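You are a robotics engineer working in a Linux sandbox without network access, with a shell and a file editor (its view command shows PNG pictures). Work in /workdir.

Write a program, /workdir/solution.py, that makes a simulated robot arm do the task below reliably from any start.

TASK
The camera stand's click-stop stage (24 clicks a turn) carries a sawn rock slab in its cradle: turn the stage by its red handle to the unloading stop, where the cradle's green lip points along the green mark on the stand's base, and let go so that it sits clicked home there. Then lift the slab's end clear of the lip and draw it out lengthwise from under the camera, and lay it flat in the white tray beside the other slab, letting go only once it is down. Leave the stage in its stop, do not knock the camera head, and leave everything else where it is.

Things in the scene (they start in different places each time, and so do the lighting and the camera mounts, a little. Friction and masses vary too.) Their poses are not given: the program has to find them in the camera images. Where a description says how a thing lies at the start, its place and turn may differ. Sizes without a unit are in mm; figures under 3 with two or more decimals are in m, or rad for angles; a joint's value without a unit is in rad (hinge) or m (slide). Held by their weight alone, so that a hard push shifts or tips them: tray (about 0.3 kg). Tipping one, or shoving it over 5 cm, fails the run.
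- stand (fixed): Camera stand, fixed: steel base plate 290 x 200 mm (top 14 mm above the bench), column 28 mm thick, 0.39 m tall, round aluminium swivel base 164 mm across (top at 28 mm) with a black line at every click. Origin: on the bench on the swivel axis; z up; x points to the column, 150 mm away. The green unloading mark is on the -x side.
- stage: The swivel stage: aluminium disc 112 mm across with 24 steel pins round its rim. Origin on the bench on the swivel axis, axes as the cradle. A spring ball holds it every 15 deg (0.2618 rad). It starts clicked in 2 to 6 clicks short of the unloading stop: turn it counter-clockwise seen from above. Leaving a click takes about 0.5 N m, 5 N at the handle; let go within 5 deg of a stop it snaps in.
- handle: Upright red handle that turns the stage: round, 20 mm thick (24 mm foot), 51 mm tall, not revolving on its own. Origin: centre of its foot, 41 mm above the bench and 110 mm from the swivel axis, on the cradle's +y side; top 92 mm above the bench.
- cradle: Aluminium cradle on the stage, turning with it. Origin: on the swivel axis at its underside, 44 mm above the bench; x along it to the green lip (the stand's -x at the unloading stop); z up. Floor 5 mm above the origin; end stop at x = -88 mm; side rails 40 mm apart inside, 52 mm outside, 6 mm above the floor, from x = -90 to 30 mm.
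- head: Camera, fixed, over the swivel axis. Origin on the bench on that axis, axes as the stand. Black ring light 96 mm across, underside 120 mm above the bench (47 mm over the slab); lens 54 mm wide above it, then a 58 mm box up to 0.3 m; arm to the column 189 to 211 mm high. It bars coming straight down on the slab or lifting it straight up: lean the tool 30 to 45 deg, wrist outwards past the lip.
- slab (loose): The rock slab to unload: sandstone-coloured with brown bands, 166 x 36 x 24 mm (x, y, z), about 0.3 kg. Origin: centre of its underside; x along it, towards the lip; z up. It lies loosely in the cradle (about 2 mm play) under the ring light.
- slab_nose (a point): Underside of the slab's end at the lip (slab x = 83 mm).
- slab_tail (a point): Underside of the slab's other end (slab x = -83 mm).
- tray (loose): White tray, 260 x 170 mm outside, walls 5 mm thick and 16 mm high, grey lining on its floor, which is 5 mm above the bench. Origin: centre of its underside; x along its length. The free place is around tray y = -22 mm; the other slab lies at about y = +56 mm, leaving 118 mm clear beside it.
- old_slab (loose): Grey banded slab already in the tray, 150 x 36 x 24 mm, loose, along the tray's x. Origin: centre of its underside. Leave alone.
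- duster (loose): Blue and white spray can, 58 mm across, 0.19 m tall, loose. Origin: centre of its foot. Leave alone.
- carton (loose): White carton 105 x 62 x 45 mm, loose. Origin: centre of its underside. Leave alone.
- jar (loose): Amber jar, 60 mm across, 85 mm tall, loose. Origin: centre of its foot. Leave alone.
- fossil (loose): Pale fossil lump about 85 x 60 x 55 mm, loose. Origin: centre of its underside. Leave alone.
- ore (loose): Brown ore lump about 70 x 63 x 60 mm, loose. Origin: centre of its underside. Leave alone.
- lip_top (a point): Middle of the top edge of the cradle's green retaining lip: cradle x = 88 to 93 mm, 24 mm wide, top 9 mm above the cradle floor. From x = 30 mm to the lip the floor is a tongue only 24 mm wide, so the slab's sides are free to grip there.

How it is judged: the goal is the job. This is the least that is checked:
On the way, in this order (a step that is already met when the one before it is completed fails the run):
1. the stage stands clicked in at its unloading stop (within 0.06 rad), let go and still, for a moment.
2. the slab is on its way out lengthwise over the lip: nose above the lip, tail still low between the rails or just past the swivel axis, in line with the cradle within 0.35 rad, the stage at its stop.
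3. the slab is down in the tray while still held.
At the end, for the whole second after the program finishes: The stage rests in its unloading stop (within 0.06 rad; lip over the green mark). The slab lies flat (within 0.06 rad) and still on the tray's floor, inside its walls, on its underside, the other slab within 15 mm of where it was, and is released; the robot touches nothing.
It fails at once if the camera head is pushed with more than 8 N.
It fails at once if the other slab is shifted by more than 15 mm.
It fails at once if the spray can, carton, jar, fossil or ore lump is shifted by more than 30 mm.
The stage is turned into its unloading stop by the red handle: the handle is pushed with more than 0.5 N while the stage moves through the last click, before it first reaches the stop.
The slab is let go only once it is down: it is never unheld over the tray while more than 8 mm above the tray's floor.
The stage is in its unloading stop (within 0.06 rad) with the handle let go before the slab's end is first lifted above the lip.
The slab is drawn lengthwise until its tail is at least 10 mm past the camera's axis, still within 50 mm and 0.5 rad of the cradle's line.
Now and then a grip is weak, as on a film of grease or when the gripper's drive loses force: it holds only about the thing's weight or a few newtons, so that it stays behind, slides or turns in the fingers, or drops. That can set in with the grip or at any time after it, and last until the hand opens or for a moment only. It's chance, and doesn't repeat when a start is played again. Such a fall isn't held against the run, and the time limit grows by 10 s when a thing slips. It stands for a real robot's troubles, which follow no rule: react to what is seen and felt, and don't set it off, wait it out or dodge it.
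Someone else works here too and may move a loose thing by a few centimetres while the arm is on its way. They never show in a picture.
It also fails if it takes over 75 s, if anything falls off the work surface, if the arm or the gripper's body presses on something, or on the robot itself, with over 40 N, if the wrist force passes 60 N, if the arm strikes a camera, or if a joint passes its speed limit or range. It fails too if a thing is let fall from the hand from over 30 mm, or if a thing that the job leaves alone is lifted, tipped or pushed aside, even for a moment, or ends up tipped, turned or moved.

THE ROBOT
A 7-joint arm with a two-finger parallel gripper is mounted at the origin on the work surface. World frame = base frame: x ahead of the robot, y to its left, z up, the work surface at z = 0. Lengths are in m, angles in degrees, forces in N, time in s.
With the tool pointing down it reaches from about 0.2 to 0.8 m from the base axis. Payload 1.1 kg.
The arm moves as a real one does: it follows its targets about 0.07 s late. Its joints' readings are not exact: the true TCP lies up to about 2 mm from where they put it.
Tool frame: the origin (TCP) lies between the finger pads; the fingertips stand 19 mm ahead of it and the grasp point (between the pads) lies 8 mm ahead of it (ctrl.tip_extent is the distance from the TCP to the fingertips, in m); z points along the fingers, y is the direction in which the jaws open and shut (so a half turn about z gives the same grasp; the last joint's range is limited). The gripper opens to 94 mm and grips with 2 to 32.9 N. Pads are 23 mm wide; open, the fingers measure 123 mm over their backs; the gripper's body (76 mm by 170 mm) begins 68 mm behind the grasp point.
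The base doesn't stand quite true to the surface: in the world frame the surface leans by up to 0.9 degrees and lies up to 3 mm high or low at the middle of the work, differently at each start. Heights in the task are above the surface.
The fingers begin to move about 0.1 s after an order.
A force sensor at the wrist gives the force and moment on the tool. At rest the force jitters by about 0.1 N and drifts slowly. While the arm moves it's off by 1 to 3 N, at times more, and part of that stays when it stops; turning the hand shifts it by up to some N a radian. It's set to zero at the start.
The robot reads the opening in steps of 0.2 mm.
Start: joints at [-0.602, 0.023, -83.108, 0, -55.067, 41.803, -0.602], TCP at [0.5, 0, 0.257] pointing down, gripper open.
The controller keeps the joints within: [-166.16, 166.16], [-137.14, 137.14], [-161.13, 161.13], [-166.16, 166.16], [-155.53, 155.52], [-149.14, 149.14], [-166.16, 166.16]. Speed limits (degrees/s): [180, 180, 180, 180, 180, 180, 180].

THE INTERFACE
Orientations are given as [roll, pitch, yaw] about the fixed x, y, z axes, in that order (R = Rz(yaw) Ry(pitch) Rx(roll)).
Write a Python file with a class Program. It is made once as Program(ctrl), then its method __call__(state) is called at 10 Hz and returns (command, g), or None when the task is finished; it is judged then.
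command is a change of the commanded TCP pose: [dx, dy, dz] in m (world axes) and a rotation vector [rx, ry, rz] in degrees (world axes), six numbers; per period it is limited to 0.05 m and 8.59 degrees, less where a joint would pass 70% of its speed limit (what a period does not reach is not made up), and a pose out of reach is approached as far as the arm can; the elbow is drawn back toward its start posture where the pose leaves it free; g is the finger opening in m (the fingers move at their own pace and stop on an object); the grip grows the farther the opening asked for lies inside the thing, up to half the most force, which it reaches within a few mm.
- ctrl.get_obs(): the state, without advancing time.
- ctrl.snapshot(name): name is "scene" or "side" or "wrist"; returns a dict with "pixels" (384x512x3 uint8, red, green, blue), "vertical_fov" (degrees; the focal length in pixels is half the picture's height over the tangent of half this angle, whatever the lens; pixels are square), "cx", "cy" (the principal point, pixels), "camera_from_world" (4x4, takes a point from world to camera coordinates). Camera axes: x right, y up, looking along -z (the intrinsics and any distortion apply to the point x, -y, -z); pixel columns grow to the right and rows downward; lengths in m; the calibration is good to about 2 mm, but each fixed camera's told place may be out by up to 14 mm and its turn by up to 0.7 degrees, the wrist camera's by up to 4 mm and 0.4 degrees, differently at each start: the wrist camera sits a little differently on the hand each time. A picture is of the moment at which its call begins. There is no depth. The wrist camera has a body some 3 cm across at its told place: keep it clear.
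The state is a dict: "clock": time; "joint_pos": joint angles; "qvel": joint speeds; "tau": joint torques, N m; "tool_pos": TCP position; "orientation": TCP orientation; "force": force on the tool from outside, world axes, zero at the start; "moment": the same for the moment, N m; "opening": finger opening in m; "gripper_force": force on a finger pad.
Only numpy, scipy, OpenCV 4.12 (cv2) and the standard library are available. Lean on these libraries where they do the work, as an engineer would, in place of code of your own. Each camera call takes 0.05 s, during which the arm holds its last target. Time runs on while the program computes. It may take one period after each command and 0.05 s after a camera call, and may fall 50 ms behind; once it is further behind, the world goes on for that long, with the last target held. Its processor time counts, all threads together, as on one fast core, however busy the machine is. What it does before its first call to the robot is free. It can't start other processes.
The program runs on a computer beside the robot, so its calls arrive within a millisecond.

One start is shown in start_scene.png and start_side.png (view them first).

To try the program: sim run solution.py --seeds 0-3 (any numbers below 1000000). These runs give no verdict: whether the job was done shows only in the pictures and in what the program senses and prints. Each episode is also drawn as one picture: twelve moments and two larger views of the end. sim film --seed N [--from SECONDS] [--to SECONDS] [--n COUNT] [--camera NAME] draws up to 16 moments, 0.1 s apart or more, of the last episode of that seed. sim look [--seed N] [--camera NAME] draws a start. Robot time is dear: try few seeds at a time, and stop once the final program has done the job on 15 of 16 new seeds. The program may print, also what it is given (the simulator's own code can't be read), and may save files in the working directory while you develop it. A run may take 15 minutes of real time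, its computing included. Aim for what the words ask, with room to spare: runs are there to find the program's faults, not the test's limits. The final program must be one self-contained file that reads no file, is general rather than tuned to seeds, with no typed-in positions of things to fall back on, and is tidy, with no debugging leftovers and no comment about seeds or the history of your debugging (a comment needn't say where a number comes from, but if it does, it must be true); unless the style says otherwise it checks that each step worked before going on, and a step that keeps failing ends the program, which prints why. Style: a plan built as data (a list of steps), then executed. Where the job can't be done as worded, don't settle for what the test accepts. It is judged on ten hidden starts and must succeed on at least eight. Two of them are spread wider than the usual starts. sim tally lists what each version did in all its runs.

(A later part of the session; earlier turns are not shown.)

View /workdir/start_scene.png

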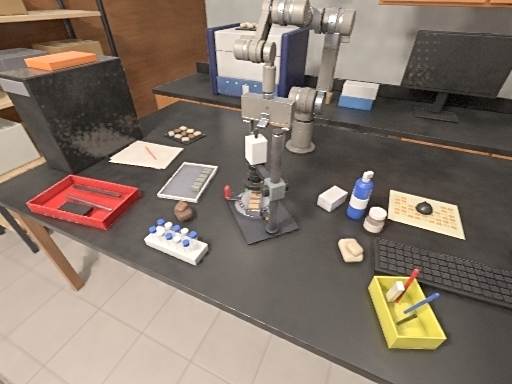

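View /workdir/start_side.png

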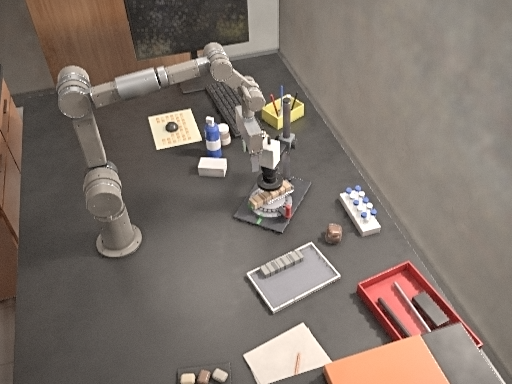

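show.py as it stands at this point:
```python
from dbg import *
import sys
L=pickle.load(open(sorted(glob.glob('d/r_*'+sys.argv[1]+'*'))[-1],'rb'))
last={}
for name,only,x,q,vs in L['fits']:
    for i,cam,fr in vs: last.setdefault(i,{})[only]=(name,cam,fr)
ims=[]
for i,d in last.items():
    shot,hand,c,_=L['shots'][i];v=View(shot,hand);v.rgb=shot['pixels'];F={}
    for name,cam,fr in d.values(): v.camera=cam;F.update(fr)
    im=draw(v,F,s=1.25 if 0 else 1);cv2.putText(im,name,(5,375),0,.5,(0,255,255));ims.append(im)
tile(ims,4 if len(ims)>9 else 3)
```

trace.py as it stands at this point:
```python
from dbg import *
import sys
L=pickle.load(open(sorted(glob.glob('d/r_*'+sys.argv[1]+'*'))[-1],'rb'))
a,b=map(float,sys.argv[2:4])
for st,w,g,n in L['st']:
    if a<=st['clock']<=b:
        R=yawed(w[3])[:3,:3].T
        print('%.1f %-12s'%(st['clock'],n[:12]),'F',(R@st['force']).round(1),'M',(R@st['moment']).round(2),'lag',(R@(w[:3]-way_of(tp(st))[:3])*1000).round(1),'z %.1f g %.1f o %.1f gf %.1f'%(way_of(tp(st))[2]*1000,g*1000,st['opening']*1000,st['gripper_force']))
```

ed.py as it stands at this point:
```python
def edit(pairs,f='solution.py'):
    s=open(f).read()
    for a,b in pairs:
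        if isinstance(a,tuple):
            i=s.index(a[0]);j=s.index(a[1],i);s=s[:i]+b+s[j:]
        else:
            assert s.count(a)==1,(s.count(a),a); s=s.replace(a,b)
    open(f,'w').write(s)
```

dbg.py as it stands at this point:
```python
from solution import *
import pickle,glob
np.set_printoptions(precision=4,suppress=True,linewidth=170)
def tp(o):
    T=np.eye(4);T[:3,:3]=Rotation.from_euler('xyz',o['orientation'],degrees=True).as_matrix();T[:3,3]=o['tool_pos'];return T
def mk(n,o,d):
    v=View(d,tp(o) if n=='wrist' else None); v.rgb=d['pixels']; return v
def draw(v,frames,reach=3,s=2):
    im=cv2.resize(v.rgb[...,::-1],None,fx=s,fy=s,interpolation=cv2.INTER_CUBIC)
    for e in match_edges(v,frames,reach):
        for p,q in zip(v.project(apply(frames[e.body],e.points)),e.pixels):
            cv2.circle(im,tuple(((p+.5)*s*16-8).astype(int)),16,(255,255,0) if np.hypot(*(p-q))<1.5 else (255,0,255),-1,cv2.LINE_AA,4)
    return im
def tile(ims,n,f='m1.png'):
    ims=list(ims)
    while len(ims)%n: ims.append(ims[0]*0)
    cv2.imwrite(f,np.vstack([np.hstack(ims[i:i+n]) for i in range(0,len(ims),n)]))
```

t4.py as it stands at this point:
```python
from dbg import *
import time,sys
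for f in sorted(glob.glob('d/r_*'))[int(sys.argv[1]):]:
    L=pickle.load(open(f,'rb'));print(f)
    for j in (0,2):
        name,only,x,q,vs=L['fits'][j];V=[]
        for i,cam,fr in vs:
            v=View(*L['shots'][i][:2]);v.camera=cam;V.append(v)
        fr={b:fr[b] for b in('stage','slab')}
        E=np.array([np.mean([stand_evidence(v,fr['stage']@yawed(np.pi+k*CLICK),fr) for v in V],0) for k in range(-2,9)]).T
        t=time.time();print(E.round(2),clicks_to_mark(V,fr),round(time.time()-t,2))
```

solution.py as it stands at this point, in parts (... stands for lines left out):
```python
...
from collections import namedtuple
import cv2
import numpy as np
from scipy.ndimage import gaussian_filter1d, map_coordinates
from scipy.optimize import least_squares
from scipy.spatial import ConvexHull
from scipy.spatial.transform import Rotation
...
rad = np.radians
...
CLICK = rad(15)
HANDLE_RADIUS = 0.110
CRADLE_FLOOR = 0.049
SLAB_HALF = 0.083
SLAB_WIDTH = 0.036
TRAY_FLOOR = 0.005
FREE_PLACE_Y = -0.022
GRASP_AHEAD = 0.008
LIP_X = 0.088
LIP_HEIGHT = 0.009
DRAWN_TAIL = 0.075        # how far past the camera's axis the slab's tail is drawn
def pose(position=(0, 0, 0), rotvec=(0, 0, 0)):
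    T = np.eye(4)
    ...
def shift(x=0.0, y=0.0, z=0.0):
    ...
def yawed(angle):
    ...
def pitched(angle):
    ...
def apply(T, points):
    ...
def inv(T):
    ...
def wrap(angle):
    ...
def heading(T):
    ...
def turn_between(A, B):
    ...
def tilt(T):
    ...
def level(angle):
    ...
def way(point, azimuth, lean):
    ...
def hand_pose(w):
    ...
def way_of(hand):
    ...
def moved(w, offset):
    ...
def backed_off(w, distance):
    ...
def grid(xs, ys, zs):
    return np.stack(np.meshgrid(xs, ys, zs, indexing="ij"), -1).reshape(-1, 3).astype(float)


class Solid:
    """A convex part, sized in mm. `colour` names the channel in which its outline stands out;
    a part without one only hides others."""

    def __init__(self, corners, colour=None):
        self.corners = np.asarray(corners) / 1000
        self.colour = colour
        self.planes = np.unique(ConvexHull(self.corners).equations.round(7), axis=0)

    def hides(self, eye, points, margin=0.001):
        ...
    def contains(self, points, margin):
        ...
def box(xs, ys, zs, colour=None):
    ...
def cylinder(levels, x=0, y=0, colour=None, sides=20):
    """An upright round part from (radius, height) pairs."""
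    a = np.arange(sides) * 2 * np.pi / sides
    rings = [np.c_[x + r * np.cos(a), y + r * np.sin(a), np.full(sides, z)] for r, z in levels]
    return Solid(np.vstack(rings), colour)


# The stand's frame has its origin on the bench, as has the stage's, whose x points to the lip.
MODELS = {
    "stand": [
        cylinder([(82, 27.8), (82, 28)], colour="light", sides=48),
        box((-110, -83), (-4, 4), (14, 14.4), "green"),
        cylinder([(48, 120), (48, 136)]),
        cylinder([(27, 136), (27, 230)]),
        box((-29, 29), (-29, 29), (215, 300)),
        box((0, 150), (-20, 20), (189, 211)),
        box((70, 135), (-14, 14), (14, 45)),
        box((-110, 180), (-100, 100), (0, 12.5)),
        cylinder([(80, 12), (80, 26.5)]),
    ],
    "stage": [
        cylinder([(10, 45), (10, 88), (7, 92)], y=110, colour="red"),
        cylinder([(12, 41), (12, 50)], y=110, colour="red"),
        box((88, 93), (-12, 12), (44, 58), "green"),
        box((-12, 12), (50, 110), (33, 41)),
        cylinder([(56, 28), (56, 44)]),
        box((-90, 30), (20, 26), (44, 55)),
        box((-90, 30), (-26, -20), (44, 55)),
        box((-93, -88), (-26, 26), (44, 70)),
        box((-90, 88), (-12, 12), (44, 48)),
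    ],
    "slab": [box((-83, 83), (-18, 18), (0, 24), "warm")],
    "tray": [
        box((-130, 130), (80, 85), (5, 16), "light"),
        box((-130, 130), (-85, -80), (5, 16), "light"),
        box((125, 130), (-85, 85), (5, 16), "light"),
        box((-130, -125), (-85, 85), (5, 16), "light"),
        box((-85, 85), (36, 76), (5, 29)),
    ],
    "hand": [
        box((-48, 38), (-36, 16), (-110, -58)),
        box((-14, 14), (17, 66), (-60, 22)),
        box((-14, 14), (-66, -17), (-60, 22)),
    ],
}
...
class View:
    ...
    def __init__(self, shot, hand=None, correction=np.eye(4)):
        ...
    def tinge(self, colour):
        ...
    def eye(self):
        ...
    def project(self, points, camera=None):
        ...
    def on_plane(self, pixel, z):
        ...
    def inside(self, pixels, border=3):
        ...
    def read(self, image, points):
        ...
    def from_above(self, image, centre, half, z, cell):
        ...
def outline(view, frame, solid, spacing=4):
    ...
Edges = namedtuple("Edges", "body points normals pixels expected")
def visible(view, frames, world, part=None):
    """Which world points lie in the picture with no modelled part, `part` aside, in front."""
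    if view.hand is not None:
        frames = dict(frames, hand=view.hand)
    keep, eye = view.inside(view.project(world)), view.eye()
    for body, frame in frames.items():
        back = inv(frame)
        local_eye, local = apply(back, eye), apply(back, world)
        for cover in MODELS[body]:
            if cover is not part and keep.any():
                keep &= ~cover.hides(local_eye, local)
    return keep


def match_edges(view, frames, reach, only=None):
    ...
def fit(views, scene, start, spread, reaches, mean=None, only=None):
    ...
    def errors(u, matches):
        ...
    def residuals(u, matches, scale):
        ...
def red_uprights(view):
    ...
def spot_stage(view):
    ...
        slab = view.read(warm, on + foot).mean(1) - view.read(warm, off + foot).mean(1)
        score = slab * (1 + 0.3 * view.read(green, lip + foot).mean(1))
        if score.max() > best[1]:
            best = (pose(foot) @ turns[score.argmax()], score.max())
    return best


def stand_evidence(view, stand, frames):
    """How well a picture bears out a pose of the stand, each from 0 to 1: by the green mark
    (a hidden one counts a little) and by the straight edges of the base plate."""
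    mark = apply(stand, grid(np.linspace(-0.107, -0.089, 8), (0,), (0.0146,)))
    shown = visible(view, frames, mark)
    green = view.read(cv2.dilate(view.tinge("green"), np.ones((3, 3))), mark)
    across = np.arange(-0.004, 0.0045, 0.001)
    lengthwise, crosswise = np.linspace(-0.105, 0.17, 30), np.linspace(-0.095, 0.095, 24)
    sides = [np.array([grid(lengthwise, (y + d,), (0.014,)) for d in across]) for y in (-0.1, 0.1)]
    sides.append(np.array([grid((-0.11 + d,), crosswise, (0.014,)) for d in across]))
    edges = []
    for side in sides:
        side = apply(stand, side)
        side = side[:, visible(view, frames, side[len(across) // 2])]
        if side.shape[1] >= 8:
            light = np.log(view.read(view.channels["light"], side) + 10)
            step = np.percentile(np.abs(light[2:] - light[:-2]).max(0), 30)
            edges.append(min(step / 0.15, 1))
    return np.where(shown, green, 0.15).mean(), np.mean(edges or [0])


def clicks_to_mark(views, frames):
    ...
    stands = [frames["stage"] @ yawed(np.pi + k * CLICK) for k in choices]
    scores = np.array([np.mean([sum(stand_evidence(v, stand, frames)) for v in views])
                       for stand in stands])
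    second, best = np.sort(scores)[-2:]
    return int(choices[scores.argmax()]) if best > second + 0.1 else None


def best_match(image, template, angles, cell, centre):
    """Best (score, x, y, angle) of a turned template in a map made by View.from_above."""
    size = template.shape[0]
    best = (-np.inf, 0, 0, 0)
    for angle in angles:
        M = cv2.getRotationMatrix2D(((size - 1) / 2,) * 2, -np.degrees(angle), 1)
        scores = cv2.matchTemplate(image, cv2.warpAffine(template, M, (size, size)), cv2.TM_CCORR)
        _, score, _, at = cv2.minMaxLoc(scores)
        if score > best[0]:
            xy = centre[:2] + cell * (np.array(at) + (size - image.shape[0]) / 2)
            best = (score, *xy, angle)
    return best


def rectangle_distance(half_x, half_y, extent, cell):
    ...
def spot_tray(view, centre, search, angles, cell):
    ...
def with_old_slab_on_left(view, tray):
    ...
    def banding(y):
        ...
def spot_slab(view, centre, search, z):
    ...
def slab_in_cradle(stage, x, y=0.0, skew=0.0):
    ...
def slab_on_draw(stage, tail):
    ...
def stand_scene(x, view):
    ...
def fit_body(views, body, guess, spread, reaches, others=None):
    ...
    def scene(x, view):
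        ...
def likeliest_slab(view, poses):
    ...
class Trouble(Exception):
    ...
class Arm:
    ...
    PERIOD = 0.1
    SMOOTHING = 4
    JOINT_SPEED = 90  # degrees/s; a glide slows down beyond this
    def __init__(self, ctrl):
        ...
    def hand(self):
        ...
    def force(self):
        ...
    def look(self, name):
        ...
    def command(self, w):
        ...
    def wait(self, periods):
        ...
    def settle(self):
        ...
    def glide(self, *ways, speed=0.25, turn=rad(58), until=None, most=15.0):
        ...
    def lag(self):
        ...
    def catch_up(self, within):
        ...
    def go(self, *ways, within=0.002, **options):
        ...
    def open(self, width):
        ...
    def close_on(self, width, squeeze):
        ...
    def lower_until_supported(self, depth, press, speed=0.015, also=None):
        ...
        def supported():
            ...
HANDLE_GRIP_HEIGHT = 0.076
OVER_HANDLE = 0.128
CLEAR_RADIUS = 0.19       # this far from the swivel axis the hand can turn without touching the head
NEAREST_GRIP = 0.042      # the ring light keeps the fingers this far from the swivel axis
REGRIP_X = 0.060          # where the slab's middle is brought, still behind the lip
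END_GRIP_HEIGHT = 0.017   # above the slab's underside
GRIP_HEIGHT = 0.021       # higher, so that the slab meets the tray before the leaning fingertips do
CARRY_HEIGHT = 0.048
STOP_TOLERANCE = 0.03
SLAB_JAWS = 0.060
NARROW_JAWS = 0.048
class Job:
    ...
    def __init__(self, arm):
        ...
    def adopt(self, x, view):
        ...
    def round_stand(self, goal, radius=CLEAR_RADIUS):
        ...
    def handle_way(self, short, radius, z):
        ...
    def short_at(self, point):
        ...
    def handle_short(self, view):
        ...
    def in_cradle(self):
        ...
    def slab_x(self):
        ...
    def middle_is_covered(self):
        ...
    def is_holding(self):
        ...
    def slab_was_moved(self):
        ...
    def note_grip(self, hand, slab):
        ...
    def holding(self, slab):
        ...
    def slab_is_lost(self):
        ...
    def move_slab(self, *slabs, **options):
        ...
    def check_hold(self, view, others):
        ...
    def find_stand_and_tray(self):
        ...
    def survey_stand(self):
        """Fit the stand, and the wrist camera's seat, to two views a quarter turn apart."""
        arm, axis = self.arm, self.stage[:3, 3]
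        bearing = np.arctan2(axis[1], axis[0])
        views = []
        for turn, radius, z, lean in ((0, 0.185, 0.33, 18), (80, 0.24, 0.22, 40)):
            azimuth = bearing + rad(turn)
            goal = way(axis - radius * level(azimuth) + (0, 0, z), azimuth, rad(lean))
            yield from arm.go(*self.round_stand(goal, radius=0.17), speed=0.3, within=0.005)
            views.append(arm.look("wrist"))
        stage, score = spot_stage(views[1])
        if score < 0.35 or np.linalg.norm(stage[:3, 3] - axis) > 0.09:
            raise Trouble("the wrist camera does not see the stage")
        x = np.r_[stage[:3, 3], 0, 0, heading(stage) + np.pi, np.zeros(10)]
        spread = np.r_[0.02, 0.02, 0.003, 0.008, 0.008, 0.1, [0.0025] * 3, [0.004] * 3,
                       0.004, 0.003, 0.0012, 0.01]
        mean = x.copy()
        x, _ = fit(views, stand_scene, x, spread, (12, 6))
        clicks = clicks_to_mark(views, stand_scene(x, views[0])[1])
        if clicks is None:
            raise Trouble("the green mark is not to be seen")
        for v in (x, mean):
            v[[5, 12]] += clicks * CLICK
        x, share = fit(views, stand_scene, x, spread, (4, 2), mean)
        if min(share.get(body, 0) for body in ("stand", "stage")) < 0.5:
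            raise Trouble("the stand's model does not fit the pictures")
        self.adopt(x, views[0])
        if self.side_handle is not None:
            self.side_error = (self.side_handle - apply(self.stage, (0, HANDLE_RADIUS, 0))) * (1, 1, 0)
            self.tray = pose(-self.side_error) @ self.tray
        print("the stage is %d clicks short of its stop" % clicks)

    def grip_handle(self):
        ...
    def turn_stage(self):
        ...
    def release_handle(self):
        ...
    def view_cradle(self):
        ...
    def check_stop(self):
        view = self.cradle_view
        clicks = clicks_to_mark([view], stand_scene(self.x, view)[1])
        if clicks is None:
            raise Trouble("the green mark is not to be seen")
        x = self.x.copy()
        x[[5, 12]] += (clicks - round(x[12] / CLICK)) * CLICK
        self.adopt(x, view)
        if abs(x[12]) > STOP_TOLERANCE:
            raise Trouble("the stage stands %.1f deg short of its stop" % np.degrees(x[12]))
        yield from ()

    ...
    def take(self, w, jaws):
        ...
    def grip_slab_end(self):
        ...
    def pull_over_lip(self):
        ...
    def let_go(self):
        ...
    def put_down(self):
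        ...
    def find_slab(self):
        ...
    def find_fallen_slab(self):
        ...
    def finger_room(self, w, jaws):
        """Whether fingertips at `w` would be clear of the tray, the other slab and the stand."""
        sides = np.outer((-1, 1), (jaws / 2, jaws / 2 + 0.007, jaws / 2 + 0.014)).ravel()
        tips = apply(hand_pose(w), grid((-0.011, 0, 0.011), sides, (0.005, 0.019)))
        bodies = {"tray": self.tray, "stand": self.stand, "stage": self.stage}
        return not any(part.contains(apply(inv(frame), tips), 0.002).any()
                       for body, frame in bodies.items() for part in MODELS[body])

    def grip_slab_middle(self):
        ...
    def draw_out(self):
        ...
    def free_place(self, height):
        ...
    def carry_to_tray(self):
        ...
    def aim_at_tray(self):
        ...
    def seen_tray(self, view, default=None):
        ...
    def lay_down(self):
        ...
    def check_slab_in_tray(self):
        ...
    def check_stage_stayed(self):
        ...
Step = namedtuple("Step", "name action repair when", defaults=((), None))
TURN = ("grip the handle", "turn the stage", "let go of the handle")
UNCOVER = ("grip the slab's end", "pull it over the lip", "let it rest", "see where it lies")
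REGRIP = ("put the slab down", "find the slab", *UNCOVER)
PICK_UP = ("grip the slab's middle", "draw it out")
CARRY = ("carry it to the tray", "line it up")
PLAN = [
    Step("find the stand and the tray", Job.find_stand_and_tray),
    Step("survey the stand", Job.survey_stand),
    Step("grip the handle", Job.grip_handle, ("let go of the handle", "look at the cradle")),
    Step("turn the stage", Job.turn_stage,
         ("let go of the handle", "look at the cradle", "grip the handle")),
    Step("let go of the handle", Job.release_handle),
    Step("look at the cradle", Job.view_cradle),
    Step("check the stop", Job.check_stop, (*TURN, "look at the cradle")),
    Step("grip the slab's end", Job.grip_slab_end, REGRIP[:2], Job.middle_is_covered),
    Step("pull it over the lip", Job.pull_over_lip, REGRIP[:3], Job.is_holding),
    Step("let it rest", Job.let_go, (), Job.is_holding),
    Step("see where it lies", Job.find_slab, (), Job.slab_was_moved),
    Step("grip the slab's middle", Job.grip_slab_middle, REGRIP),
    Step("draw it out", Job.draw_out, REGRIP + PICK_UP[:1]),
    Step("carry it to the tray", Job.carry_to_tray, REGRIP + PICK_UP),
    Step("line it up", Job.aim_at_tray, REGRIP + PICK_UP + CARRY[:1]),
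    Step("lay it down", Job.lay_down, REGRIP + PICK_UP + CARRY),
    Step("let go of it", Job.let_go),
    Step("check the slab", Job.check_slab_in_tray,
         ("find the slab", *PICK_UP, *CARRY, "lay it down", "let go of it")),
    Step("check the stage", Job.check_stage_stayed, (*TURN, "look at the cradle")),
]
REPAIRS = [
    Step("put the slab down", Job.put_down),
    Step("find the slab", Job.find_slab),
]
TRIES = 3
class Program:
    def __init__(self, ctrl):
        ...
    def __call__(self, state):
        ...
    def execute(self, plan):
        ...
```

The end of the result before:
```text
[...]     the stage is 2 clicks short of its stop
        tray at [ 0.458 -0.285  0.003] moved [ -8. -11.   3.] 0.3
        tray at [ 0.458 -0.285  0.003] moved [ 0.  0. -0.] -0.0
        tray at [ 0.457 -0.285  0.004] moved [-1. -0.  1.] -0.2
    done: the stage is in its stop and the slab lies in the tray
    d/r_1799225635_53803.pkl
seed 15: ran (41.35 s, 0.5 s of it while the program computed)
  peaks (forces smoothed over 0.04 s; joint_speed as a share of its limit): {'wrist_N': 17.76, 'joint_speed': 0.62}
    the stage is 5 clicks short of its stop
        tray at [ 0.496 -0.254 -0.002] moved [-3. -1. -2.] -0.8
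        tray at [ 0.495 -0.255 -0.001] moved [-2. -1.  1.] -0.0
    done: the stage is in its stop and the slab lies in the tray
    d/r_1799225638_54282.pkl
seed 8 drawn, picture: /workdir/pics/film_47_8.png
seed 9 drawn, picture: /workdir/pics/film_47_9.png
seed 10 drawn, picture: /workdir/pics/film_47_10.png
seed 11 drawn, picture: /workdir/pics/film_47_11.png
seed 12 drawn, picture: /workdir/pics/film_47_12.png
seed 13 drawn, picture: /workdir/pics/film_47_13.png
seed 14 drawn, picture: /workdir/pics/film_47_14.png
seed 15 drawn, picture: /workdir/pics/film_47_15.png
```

```bash
cd /workdir; awk '/^seed 13:/{p=1} /^seed 14:/{p=0} p' o.txt | cut -c1-150; grep -E "fit " o.txt | awk '{print $2,$(NF-2),$(NF-1),$NF}' | grep -E "^tray" | awk '{printf "%s ",$NF}'; python3 show.py 1799225632_51349; mv m1.png m2.png;python3 show.py 1799225632_52377; python3 trace.py 1799225632_52377 11 17.5
```

View /workdir/m1.png

View /workdir/m2.png

```text
seed 13: ran (39.68 s, 0.38 s of it while the program computed)
  peaks (forces smoothed over 0.04 s; joint_speed as a share of its limit): {'wrist_N': 15.92, 'joint_speed': 0.6}
  printed:
    0.0-1.3 find the stand and the tray | open 94.0 gf 0.0 Fmax 2.5 [ -1.  -8. -75.   0. -61.  51.  -1.]
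        fit None [621, 156, 1, -2, 1, 5302, 1, 1, 0, 3, 0, -1, 0, 2, 0, -1] [0.86, 0.87, 0.65]
        fit None [621, 156, 1, -1, -1, 6873, 1, 1, 0, 2, -1, 0, 1571, 1, 0, -1] [0.91, 0.91, 0.81]
    the stage is 6 clicks short of its stop
    1.3-4.5 survey the stand | open 94.0 gf 0.0 Fmax 3.3 [ -28.   35.  -56.   35.  -48.   61. -116.]
    4.5-11.4 grip the handle | open 18.8 gf 16.5 Fmax 3.2 [ 10.  12. -92.  -0. -46.  30. 149.]
    11.4-15.9 turn the stage | open 18.8 gf 16.4 Fmax 15.5 [  5.  36. -63.  -0. -39.  42.  59.]
    15.9-16.9 let go of the handle | open 75.0 gf 0.0 Fmax 4.3 [  5.  33. -60.  -0. -41.  46.  59.]
        fit None [620, 156, 1, -1, 0, 6873, 1, 1, 0, 2, -1, 0, 5, 1, 1, 3] [0.83, 0.83, 0.87]
    16.9-19.5 look at the cradle | open 75.0 gf 0.0 Fmax 2.8 [ -19.  -29. -124.   28.  -52.   14.  -60.]
    19.5-19.5 check the stop | open 75.0 gf 0.0 Fmax 0.0 [ -19.  -29. -124.   28.  -52.   14.  -60.]
    19.5 s, check the stop: the green mark is not to be seen
    19.5-24.2 grip the handle | open 18.8 gf 16.4 Fmax 4.3 [  5.  35. -64.  -0. -39.  42.  62.]
    24.2-24.8 turn the stage | open 18.8 gf 16.4 Fmax 0.4 [  5.  35. -64.  -0. -39.  42.  61.]
    24.8-25.8 let go of the handle | open 75.0 gf 0.0 Fmax 2.2 [  5.  33. -60.  -0. -41.  46.  61.]
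        fit None [620, 156, 1, -1, 0, 6873, 1, 1, 0, 2, -1, 0, 136, 1, 0, -3] [0.81, 0.84, 1.0]
    25.8-28.4 look at the cradle | open 75.0 gf 0.0 Fmax 2.9 [ -19.  -29. -124.   28.  -52.   15.  -60.]
    28.4-28.4 check the stop | open 75.0 gf 0.0 Fmax 0.0 [ -19.  -29. -124.   28.  -52.   15.  -60.]
    28.4 s, check the stop: the stage stands 7.8 deg short of its stop
    28.4-33.2 grip the handle | open 18.8 gf 16.5 Fmax 8.3 [  5.  33. -66.  -0. -40.  41.  69.]
    33.2-34.6 turn the stage | open 18.8 gf 16.4 Fmax 12.4 [  5.  35. -64.  -0. -40.  42.  61.]
    34.6-35.6 let go of the handle | open 75.0 gf 0.0 Fmax 7.8 [  5.  33. -60.  -0. -41.  46.  60.]
        fit None [620, 156, 1, -1, 1, 6873, 1, 1, 0, 2, -1, 0, 137, 1, -1, -5] [0.81, 0.81, 1.0]
    35.6-38.2 look at the cradle | open 75.0 gf 0.0 Fmax 2.3 [ -19.  -29. -124.   28.  -52.   15.  -60.]
    38.2-38.2 check the stop | open 75.0 gf 0.0 Fmax 0.0 [ -19.  -29. -124.   28.  -52.   15.  -60.]
    38.2 s, check the stop: the stage stands 7.9 deg short of its stop
    giving up: 'check the stop' failed 3 times
    d/r_1799225632_52377.pkl
[0.88] [0.82] [0.69] [0.67] [0.75] [0.99] [0.98] [0.85] [0.83] [0.6] [0.62] [0.65] [0.68] [0.7] [0.71] [0.62] 11.1 grip the han F [-0.5  1.   0.3] M [ 0.14 -0.12  0.03] lag [ 0.5 -0.2 -0.6] z 77.2 g 15.0 o 19.2 gf 2.6
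11.2 grip the han F [-1.   1.   0.8] M [ 0.06 -0.06  0.05] lag [ 0.5 -0.2 -0.6] z 77.2 g 15.0 o 18.8 gf 16.5
11.3 grip the han F [-1.3  0.1  1.8] M [-0.1   0.02  0.04] lag [ 0.5 -0.1 -0.6] z 77.2 g 15.0 o 18.8 gf 16.5
11.4 turn the sta F [-1.6  0.1  1.8] M [-0.1   0.08  0.04] lag [ 0.6  1.1 -0.6] z 77.2 g 15.0 o 18.8 gf 16.5
11.5 turn the sta F [-1.7 -0.   2. ] M [-0.11  0.12  0.05] lag [ 0.7  3.6 -0.6] z 77.2 g 15.0 o 18.8 gf 16.5
11.6 turn the sta F [ 0.9 -1.3  9.5] M [-0.35 -0.33  0.04] lag [ 0.9  7.3 -0.5] z 77.1 g 15.0 o 18.8 gf 16.5
11.7 turn the sta F [ 3.1 -1.7 10.4] M [-0.41 -0.62  0.03] lag [ 1.2 11.8 -0.5] z 77.1 g 15.0 o 18.8 gf 16.5
11.8 turn the sta F [ 1.9 -3.3 11.1] M [-0.56 -0.56  0.23] lag [ 1.3 13.7 -0.4] z 77.1 g 15.0 o 18.8 gf 16.5
11.9 turn the sta F [ 1.1 -1.5  9.9] M [-0.43 -0.45  0.29] lag [ 1.2 14.2 -0.3] z 77.0 g 15.0 o 18.8 gf 16.5
12.0 turn the sta F [ 0.7 -2.   8.7] M [-0.74 -0.24  0.27] lag [ 1.3 14.3 -0.2] z 76.9 g 15.0 o 18.8 gf 16.4
12.1 turn the sta F [-1.6 -8.  11.1] M [-1.47  0.2   0.02] lag [ 1.6 16.2 -0.2] z 76.9 g 15.0 o 18.8 gf 16.3
12.2 turn the sta F [-0.6 -5.3 12.5] M [-1.01 -0.25  0.01] lag [ 1.6 16.2 -0.1] z 76.8 g 15.0 o 18.8 gf 16.3
12.3 turn the sta F [ 2.2 -3.7 11.5] M [-0.69 -0.53  0.09] lag [ 1.6 15.8 -0.1] z 76.8 g 15.0 o 18.8 gf 16.3
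12.4 turn the sta F [ 3.3 -2.3 10.5] M [-0.49 -0.63  0.16] lag [ 1.6 15.2 -0. ] z 76.7 g 15.0 o 18.8 gf 16.3
12.5 turn the sta F [ 2.2 -1.2 10.6] M [-0.33 -0.72  0.24] lag [ 1.5 14.2  0. ] z 76.7 g 15.0 o 18.8 gf 16.4
12.6 turn the sta F [-0.1 -5.4 12.2] M [-1.2  -0.13  0.21] lag [ 1.5 14.3  0.1] z 76.6 g 15.0 o 18.8 gf 16.3
12.7 turn the sta F [ 0.4 -7.  12.9] M [-1.31 -0.21 -0.07] lag [ 1.8 16.3  0.2] z 76.5 g 15.0 o 18.8 gf 16.3
12.8 turn the sta F [ 2.6 -4.9 11.6] M [-0.93 -0.77 -0.01] lag [ 1.8 15.9  0.2] z 76.5 g 15.0 o 18.8 gf 16.4
12.9 turn the sta F [ 5.2 -3.3 11.6] M [-0.72 -1.07  0.09] lag [ 1.7 15.3  0.3] z 76.5 g 15.0 o 18.8 gf 16.4
13.0 turn the sta F [ 3.7 -2.7 10.4] M [-0.5  -1.03  0.19] lag [ 1.6 14.2  0.3] z 76.4 g 15.0 o 18.8 gf 16.3
13.1 turn the sta F [ 6.5 -0.7 10.2] M [-0.34 -1.13  0.27] lag [ 1.5 13.5  0.4] z 76.4 g 15.0 o 18.8 gf 16.3
13.2 turn the sta F [ 1.7 -6.7 11.8] M [-1.25 -0.29  0.11] lag [ 1.6 14.2  0.5] z 76.2 g 15.0 o 18.8 gf 16.3
13.3 turn the sta F [ 3.4 -7.1 12.7] M [-1.37 -0.82 -0.08] lag [ 1.9 16.3  0.6] z 76.1 g 15.0 o 18.8 gf 16.3
13.4 turn the sta F [ 6.2 -5.9 11.7] M [-1.06 -1.25  0.03] lag [ 1.9 15.5  0.7] z 76.1 g 15.0 o 18.8 gf 16.3
13.5 turn the sta F [ 7.3 -4.8  8.7] M [-0.84 -1.29  0.14] lag [ 1.7 14.4  0.7] z 76.0 g 15.0 o 18.8 gf 16.3
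13.6 turn the sta F [ 7.6 -2.9  7.1] M [-0.67 -1.38  0.25] lag [ 1.6 13.5  0.8] z 76.0 g 15.0 o 18.8 gf 16.3
13.7 turn the sta F [ 8.  -0.1  5.5] M [-0.35 -1.48  0.27] lag [ 1.5 12.4  0.8] z 75.9 g 15.0 o 18.8 gf 16.4
13.8 turn the sta F [ 5.8 -7.5 11.1] M [-1.56 -1.14 -0.02] lag [ 1.7 14.1  1. ] z 75.8 g 15.0 o 18.8 gf 16.3
13.9 turn the sta F [ 7.8 -7.8 10.9] M [-1.46 -1.48 -0.05] lag [ 2.  15.6  1.1] z 75.7 g 15.0 o 18.8 gf 16.3
14.0 turn the sta F [ 8.  -5.8  9.1] M [-1.16 -1.42  0.11] lag [ 1.8 14.4  1.1] z 75.7 g 15.0 o 18.8 gf 16.3
14.1 turn the sta F [ 7.3 -4.6  7.7] M [-0.95 -1.45  0.23] lag [ 1.7 13.3  1.2] z 75.6 g 15.0 o 18.8 gf 16.3
14.2 turn the sta F [ 3.6 -1.6  4.9] M [-0.57 -0.76  0.26] lag [ 1.5 12.3  1.2] z 75.5 g 15.0 o 18.8 gf 16.4
14.3 turn the sta F [-2.7  0.2  4. ] M [-0.19  0.41  0.29] lag [ 1.3 11.6  1.3] z 75.5 g 15.0 o 18.8 gf 16.4
14.4 turn the sta F [-4.9 -6.4  9.7] M [-1.42  0.82 -0.06] lag [ 1.5 14.3  1.4] z 75.4 g 15.0 o 18.8 gf 16.3
14.5 turn the sta F [-6.2 -3.4  6.7] M [-0.75  1.05 -0.11] lag [ 1.5 14.9  1.4] z 75.4 g 15.0 o 18.8 gf 16.4
14.6 turn the sta F [-6.4 -1.   5.9] M [-0.52  1.12 -0.  ] lag [ 1.4 14.1  1.5] z 75.3 g 15.0 o 18.8 gf 16.4
14.7 turn the sta F [-5.1  0.   5.3] M [-0.3   0.94  0.08] lag [ 1.2 13.3  1.5] z 75.3 g 15.0 o 18.8 gf 16.4
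14.8 turn the sta F [-4.8  0.7  4.6] M [-0.12  0.83  0.14] lag [ 1.1 12.7  1.5] z 75.2 g 15.0 o 18.8 gf 16.4
14.9 turn the sta F [-4.3  0.4  3.5] M [0.01 0.71 0.18] lag [ 0.9 10.9  1.6] z 75.2 g 15.0 o 18.8 gf 16.4
15.0 turn the sta F [-1.7 -6.5  8.3] M [-1.35  0.34 -0.05] lag [ 1.  11.   1.6] z 75.1 g 15.0 o 18.8 gf 16.4
15.1 turn the sta F [-2.9 -6.4  8.3] M [-1.1   0.46 -0.15] lag [ 0.9 10.1  1.7] z 75.1 g 15.0 o 18.8 gf 16.4
15.2 turn the sta F [-3.7 -4.   6.8] M [-0.78  0.54 -0.06] lag [0.6 7.3 1.7] z 75.1 g 15.0 o 18.8 gf 16.4
15.3 turn the sta F [-3.3 -1.4  5.8] M [-0.5   0.55  0.04] lag [0.5 5.7 1.7] z 75.1 g 15.0 o 18.8 gf 16.4
15.4 turn the sta F [-3.4 -0.7  4.4] M [-0.34  0.55  0.1 ] lag [0.6 6.3 1.6] z 75.1 g 15.0 o 18.8 gf 16.4
15.5 turn the sta F [-2.7 -3.8  3.6] M [-0.91  0.45  0.08] lag [0.6 6.9 1.6] z 75.1 g 15.0 o 18.8 gf 16.4
15.6 turn the sta F [-3.3 -5.   4.1] M [-0.95  0.56  0.08] lag [0.5 6.5 1.7] z 75.1 g 15.0 o 18.8 gf 16.4
15.7 turn the sta F [-3.1 -4.1  4.1] M [-0.88  0.53  0.13] lag [0.5 5.6 1.7] z 75.1 g 15.0 o 18.8 gf 16.4
15.8 turn the sta F [-3.3 -2.1  3.3] M [-0.61  0.64  0.17] lag [0.4 4.7 1.7] z 75.1 g 15.0 o 18.8 gf 16.4
15.9 let go of th F [-3.9 -2.   1.6] M [-0.58  0.64  0.27] lag [0.3 3.7 1.6] z 75.1 g 75.0 o 18.8 gf 16.4
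16.0 let go of th F [-3.5 -2.5 -0.3] M [-0.68  0.54  0.26] lag [0.2 2.9 1.6] z 75.1 g 75.0 o 18.8 gf 16.4
16.1 let go of th F [0.2 1.2 0.2] M [0.02 0.01 0.02] lag [-1.5 -0.1  0. ] z 76.7 g 75.0 o 31.5 gf 0.0
16.2 let go of th F [ 0.5  0.8 -0.1] M [0.   0.01 0.03] lag [-1.4 -1.1  2.9] z 77.4 g 75.0 o 50.9 gf 0.0
16.3 let go of th F [ 0.3  0.5 -0.5] M [-0.    0.01  0.03] lag [-1.5 -2.   9.6] z 77.7 g 75.0 o 69.7 gf 0.0
16.4 let go of th F [ 0.1  1.4 -0.1] M [ 0.03 -0.    0.03] lag [-1.4 -2.6 18.3] z 79.5 g 75.0 o 74.4 gf 0.0
16.5 let go of th F [-0.7  0.7 -0.8] M [-0.    0.01  0.02] lag [-0.3 -1.8 25.6] z 86.3 g 75.0 o 74.8 gf 0.0
16.6 let go of th F [0.6 0.4 0.3] M [ 0.01 -0.    0.03] lag [ 0.  -1.9 22.4] z 100.1 g 75.0 o 75.0 gf 0.0
16.7 let go of th F [-0.3  1.7  1.7] M [ 0.01 -0.    0.03] lag [-0.1 -2.5 13.3] z 116.2 g 75.0 o 75.0 gf 0.0
16.8 let go of th F [0.5 1.1 1. ] M [0.   0.01 0.03] lag [ 0.  -2.5  5.8] z 127.2 g 75.0 o 75.0 gf 0.0
16.9 look at the  F [-0.   1.1  0. ] M [0.01 0.01 0.02] lag [ 7.2 -2.1  0.3] z 132.7 g 75.0 o 75.0 gf 0.0
17.0 look at the  F [ 0.1  1.6 -0.1] M [0.02 0.05 0.02] lag [20.3 -2.6 -2.8] z 135.8 g 75.0 o 75.0 gf 0.0
17.1 look at the  F [-2.5  0.9  1. ] M [-0.01  0.07  0.03] lag [33.3 -3.2 -6.7] z 139.7 g 75.0 o 75.0 gf 0.0
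17.2 look at the  F [-1.4  0.3 -0.7] M [0.01 0.02 0.02] lag [36.2 -8.1 -5.6] z 139.1 g 75.0 o 75.0 gf 0.0
17.3 look at the  F [0.  1.6 0.1] M [ 0.02 -0.02  0.02] lag [ 27.7 -16.2  -3.1] z 137.5 g 75.0 o 75.0 gf 0.0
17.4 look at the  F [ 0.4  1.4 -1.6] M [-0.01  0.    0.02] lag [ 14.5 -23.3  -1. ] z 136.9 g 75.0 o 75.0 gf 0.0
17.5 look at the  F [0.9 0.6 0.4] M [ 0.01 -0.04  0.03] lag [ -4.6 -29.2   1.2] z 136.6 g 75.0 o 75.0 gf 0.0
```

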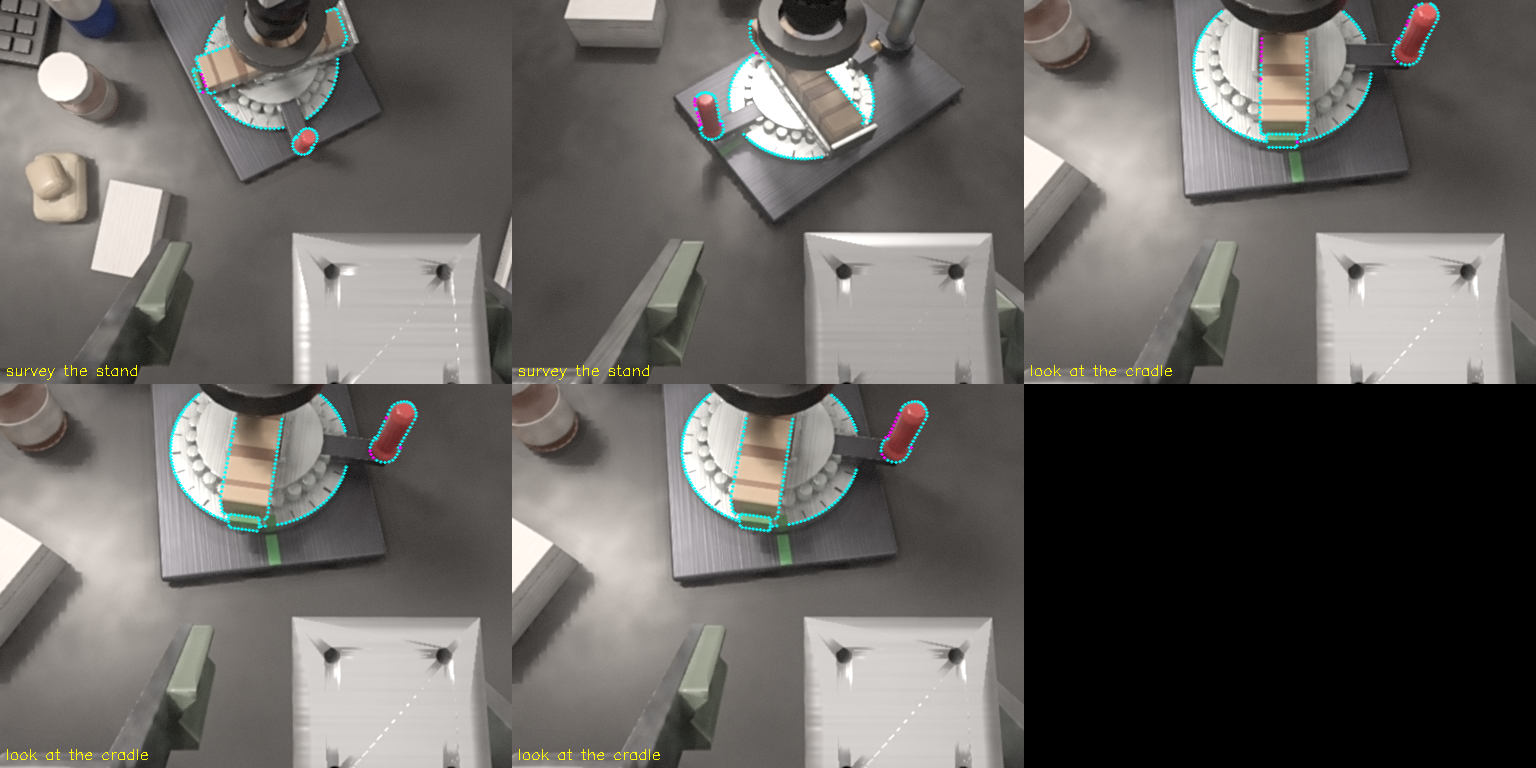

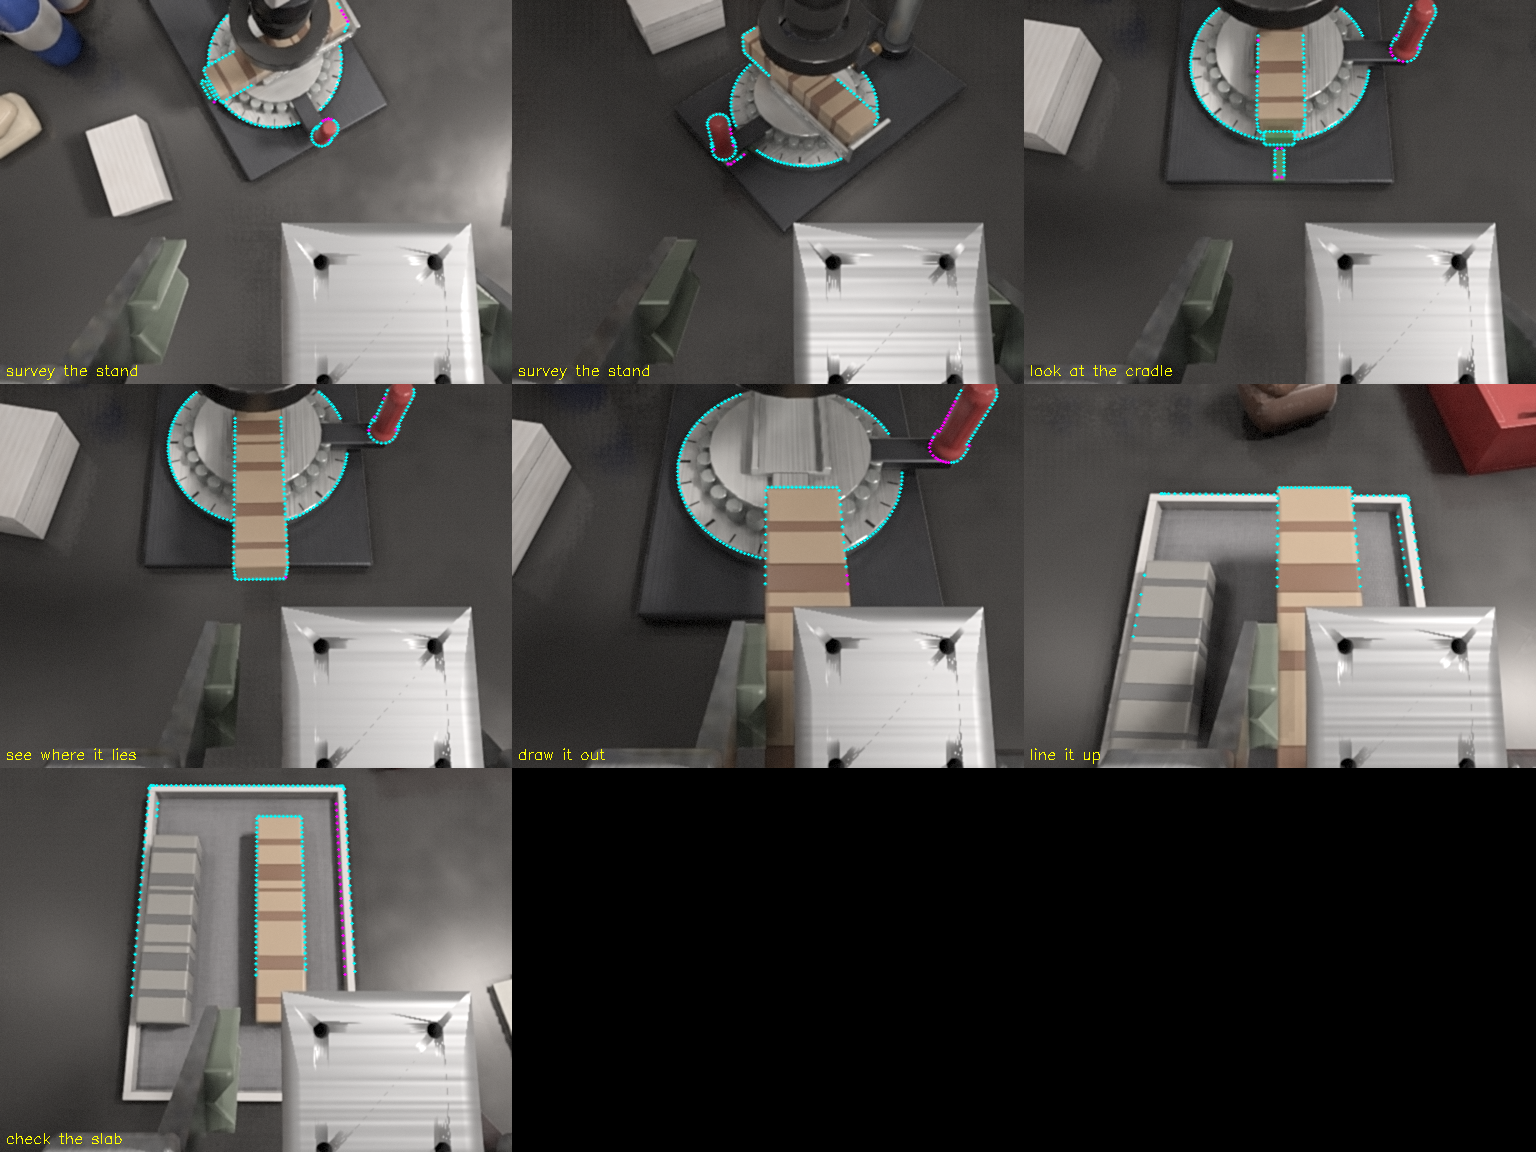

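```bash
cd /workdir; python3 - <<'E'
from ed import edit
edit([
(('def stand_evidence','def best_match'),'''def stand_evidence(view, stands, frames):
    """How well a picture bears out each pose of the stand: up to 1 for the green mark (a hidden
    one counts a little) and up to 1 for the straight edges of the base plate."""
    covers = {body: frames[body] for body in ("stage", "slab")}

    def placed(points):
        return np.array([apply(stand, points) for stand in stands])

    def shown(points):
        return visible(view, covers, points.reshape(-1, 3)).reshape(points.shape[:-1])

    mark = placed(grid(np.linspace(-0.107, -0.089, 6), (0,), (0.014,)))
    green = np.where(shown(mark), view.read(view.tinge("green"), mark), 0.15).mean(1)
    lengthwise, crosswise = np.linspace(-0.105, 0.15, 20), np.linspace(-0.095, 0.095, 16)
    across = np.arange(-0.003, 0.0035, 0.001)
    sides = [[grid(lengthwise, (y + d,), (0.014,)) for d in across] for y in (-0.1, 0.1)]
    sides.append([grid((-0.11 + d,), crosswise, (0.014,)) for d in across])
    edges = []
    for side in sides:
        lines = placed(side)
        light = np.log(view.read(view.channels["light"], lines) + 10)
        step = np.minimum(np.abs(light[:, 2:] - light[:, :-2]).max(1) / 0.15, 1)
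        edges.append(np.where(shown(lines[:, len(across) // 2]), step, 0.4))
    return green + np.hstack(edges).mean(1)


def angle_to_mark(views, frames):
    """How far counter-clockwise of the lip the stand's green mark lies; None if unclear."""
    angles = rad(np.arange(-30, 120))
    stands = [frames["stage"] @ yawed(np.pi + angle) for angle in angles]
    scores = gaussian_filter1d(np.mean([stand_evidence(v, stands, frames) for v in views], 0), 1)
    peak = np.abs(angles - angles[scores.argmax()]) < rad(6)
    rival = scores[~peak].max()
    if scores.max() < rival + 0.08:
        return None
    return np.average(angles[peak], weights=np.maximum(scores[peak] - rival, 0))


'''),
('''        clicks = clicks_to_mark(views, stand_scene(x, views[0])[1])
        if clicks is None:
            raise Trouble("the green mark is not to be seen")
        for v in (x, mean):
            v[[5, 12]] += clicks * CLICK
''','''        short = angle_to_mark(views, stand_scene(x, views[0])[1])
        if short is None:
            raise Trouble("the green mark is not to be seen")
        for v in (x, mean):
            v[[5, 12]] += short
'''),
("0.004, 0.003, 0.0012, 0.01]","0.006, 0.003, 0.0012, 0.01]"),
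('''print("the stage is %d clicks short of its stop" % clicks)''','''print("the stage is %.1f clicks short of its stop" % (x[12] / CLICK))'''),
('''        clicks = clicks_to_mark([view], stand_scene(self.x, view)[1])
        if clicks is None:
            raise Trouble("the green mark is not to be seen")
        x = self.x.copy()
        x[[5, 12]] += (clicks - round(x[12] / CLICK)) * CLICK
        self.adopt(x, view)
        if abs(x[12]) > STOP_TOLERANCE:
            raise Trouble("the stage stands %.1f deg short of its stop" % np.degrees(x[12]))
''','''        short = angle_to_mark([view], stand_scene(self.x, view)[1])
        if short is None:
            raise Trouble("the green mark is not to be seen")
        x = self.x.copy()
        x[[5, 12]] += short - x[12]
        self.adopt(x, view)
        if abs(short) > STOP_TOLERANCE:
            raise Trouble("the stage stands %.1f deg short of its stop" % np.degrees(short))
        print("the lip points %.1f deg from the mark" % abs(np.degrees(short)))
'''),
('''    a part without one only hides others."""

    def __init__(self, corners, colour=None):
''','''    a part without one only hides others, and a hollow one is only an outline."""

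    def __init__(self, corners, colour=None, hollow=False):
'''),
("        self.colour = colour\n","        self.colour, self.hollow = colour, hollow\n"),
("if cover is not part and keep.any():","if cover is not part and not cover.hollow and keep.any():"),
("for part in MODELS[body])","for part in MODELS[body] if not part.hollow)"),
(('        box((-130, 130), (80, 85)','    ],\n    "hand"'),'''        Solid(grid((-130, 130), (-85, 85), (15.8, 16)), "light", hollow=True),
        box((-130, 130), (80, 85), (5, 15)),
        box((-130, 130), (-85, -80), (5, 15)),
        box((125, 130), (-85, 85), (5, 15)),
        box((-130, -125), (-85, 85), (5, 15)),
        box((-85, 85), (38, 74), (5, 29)),
'''),
])
E
cat > t4.py <<'E'
from dbg import *
import time,sys,solution
for f in sorted(glob.glob('d/r_*')):
    L=pickle.load(open(f,'rb'));o=f[-16:-4]
    for j in (0,2):
        if j>=len(L['fits']): continue
        name,only,x,q,vs=L['fits'][j];V=[]
        for i,cam,fr in vs:
            v=View(*L['shots'][i][:2]);v.camera=cam;V.append(v)
        t=time.time();a=angle_to_mark(V,fr);t=time.time()-t
        A=np.arange(-30,120);sc=gaussian_filter1d(np.mean([stand_evidence(v,[fr['stage']@yawed(np.pi+a) for a in rad(A)],fr) for v in V],0),1)
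        o+='  %6.1f margin %.2f t%.2f'%(np.degrees(a) if a is not None else np.nan,sc.max()-sc[abs(A-A[sc.argmax()])>=6].max(),t)
    for name,only,x,q,vs in L['fits']:
        if only=='tray':
            i,cam,fr=vs[0];v=View(*L['shots'][i][:2]);v.camera=cam
            g,_=spot_tray(v,fr['tray'][:3,3]+[.03,-.03,0],.08,heading(fr['tray'])+rad(np.arange(-24,25,3)+10),.003)
            T,sh=fit_body([v],'tray',g,(0.01, 0.01, 0.004, 0.006, 0.006, 0.05),(7,4,2),{'slab':fr['slab']})
            o+=' | %s %.2f'%((T[:3,3]*1000).round().astype(int),sh)
    print(o[:190])
E
python3 t4.py
```

```text
224893_53368    45.1 margin 1.13 t0.09    -0.0 margin 0.56 t0.05 | [ 494 -483   -2] 1.00 | [ 493 -482   -1] 1.00
224988_51430    92.1 margin 0.37 t0.10     0.0 margin 1.11 t0.05 | [ 482 -390    4] 1.00 | [ 480 -389    4] 1.00
224989_56082    92.0 margin 0.25 t0.09     0.0 margin 0.90 t0.05 | [ 416 -470   -6] 1.00 | [ 415 -471   -5] 1.00
224991_53283    60.0 margin 1.21 t0.09     0.0 margin 0.91 t0.05 | [ 579 -284    1] 1.00 | [ 578 -285    2] 1.00
225001_54045    90.7 margin 0.19 t0.09   105.0 margin 0.20 t0.05
225202_54045    90.8 margin 0.28 t0.09     2.5 margin 1.11 t0.05
225205_51896    90.6 margin 0.21 t0.09     1.5 margin 0.13 t0.05
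225311_54679    29.9 margin 1.11 t0.10    -0.1 margin 1.14 t0.05 | [ 550 -327    3] 1.00 | [ 549 -328    4] 1.00
225312_50336    30.0 margin 1.06 t0.10    -0.3 margin 1.13 t0.05 | [ 700 -326   -2] 0.29 | [ 598 -330   -2] 1.00
225315_54045    90.7 margin 0.27 t0.09     0.3 margin 1.13 t0.05 | [ 527 -390    0] 1.00 | [ 527 -390    0] 1.00
225404_53368    45.1 margin 1.13 t0.09     0.0 margin 1.15 t0.05 | [ 494 -483   -1] 1.00 | [ 492 -482   -1] 1.00
225405_50336    30.0 margin 1.06 t0.10    -0.3 margin 1.13 t0.05 | [ 700 -326   -2] 0.29 | [ 597 -330   -1] 1.00 | [ 599 -330   -2] 1.00 | [ 598 -330   -2] 1.00
225405_54045    90.7 margin 0.27 t0.09     0.2 margin 1.11 t0.05 | [ 526 -390    1] 1.00 | [ 527 -390    0] 1.00 | [ 527 -390    0] 1.00
225415_54679    29.9 margin 1.11 t0.10    -0.1 margin 0.92 t0.05 | [ 550 -328    3] 1.00 | [ 549 -328    4] 1.00 | [ 551 -328    5] 1.00 | [ 550 -328    3] 1.00 | [ 549 -328    4] 1.00
225496_53368    45.1 margin 1.13 t0.09     0.0 margin 1.15 t0.05 | [ 492 -482    0] 1.00 | [ 494 -483   -1] 1.00 | [ 492 -482   -1] 1.00
225497_54045    90.7 margin 0.27 t0.09     0.2 margin 1.12 t0.05 | [ 526 -390    1] 1.00 | [ 527 -391    0] 1.00 | [ 527 -390    0] 1.00
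225499_54679    29.9 margin 1.11 t0.09    -0.1 margin 1.14 t0.05 | [ 550 -328    3] 1.00 | [ 550 -328    3] 1.00 | [ 549 -328    4] 1.00
225508_51896    90.5 margin 0.20 t0.09    -0.3 margin 1.06 t0.05 | [ 395 -238   -2] 1.00 | [ 393 -239   -1] 1.00
225593_53294    30.0 margin 1.13 t0.09    -0.0 margin 1.15 t0.05 | [ 512 -407    3] 1.00 | [ 511 -407    3] 1.00 | [ 511 -408    4] 1.00
225595_53890    29.8 margin 1.10 t0.09    -0.2 margin 0.92 t0.05 | [ 601 -284   -2] 1.00 | [ 599 -284   -1] 1.00
225597_54330    75.3 margin 0.94 t0.09    -0.1 margin 0.91 t0.05 | [ 535 -460    1] 1.00 | [ 534 -461    2] 1.00
225598_51360    30.3 margin 1.10 t0.09     0.2 margin 1.15 t0.05 | [ 544 -326    0] 1.00 | [ 543 -327    1] 1.00
225632_51349    92.0 margin 0.30 t0.09    -0.1 margin 0.89 t0.05 | [ 548 -326    7] 1.00 | [ 548 -326    7] 1.00
225632_52377    97.3 margin 0.56 t0.09     7.6 margin 1.12 t0.05
225635_53803    29.9 margin 1.10 t0.11     0.2 margin 1.14 t0.06 | [ 458 -285    3] 1.00 | [ 458 -285    3] 1.00 | [ 457 -285    3] 1.00
225638_54282    74.9 margin 0.64 t0.09     0.1 margin 0.90 t0.05 | [ 496 -254   -2] 1.00 | [ 495 -255   -2] 1.00
```

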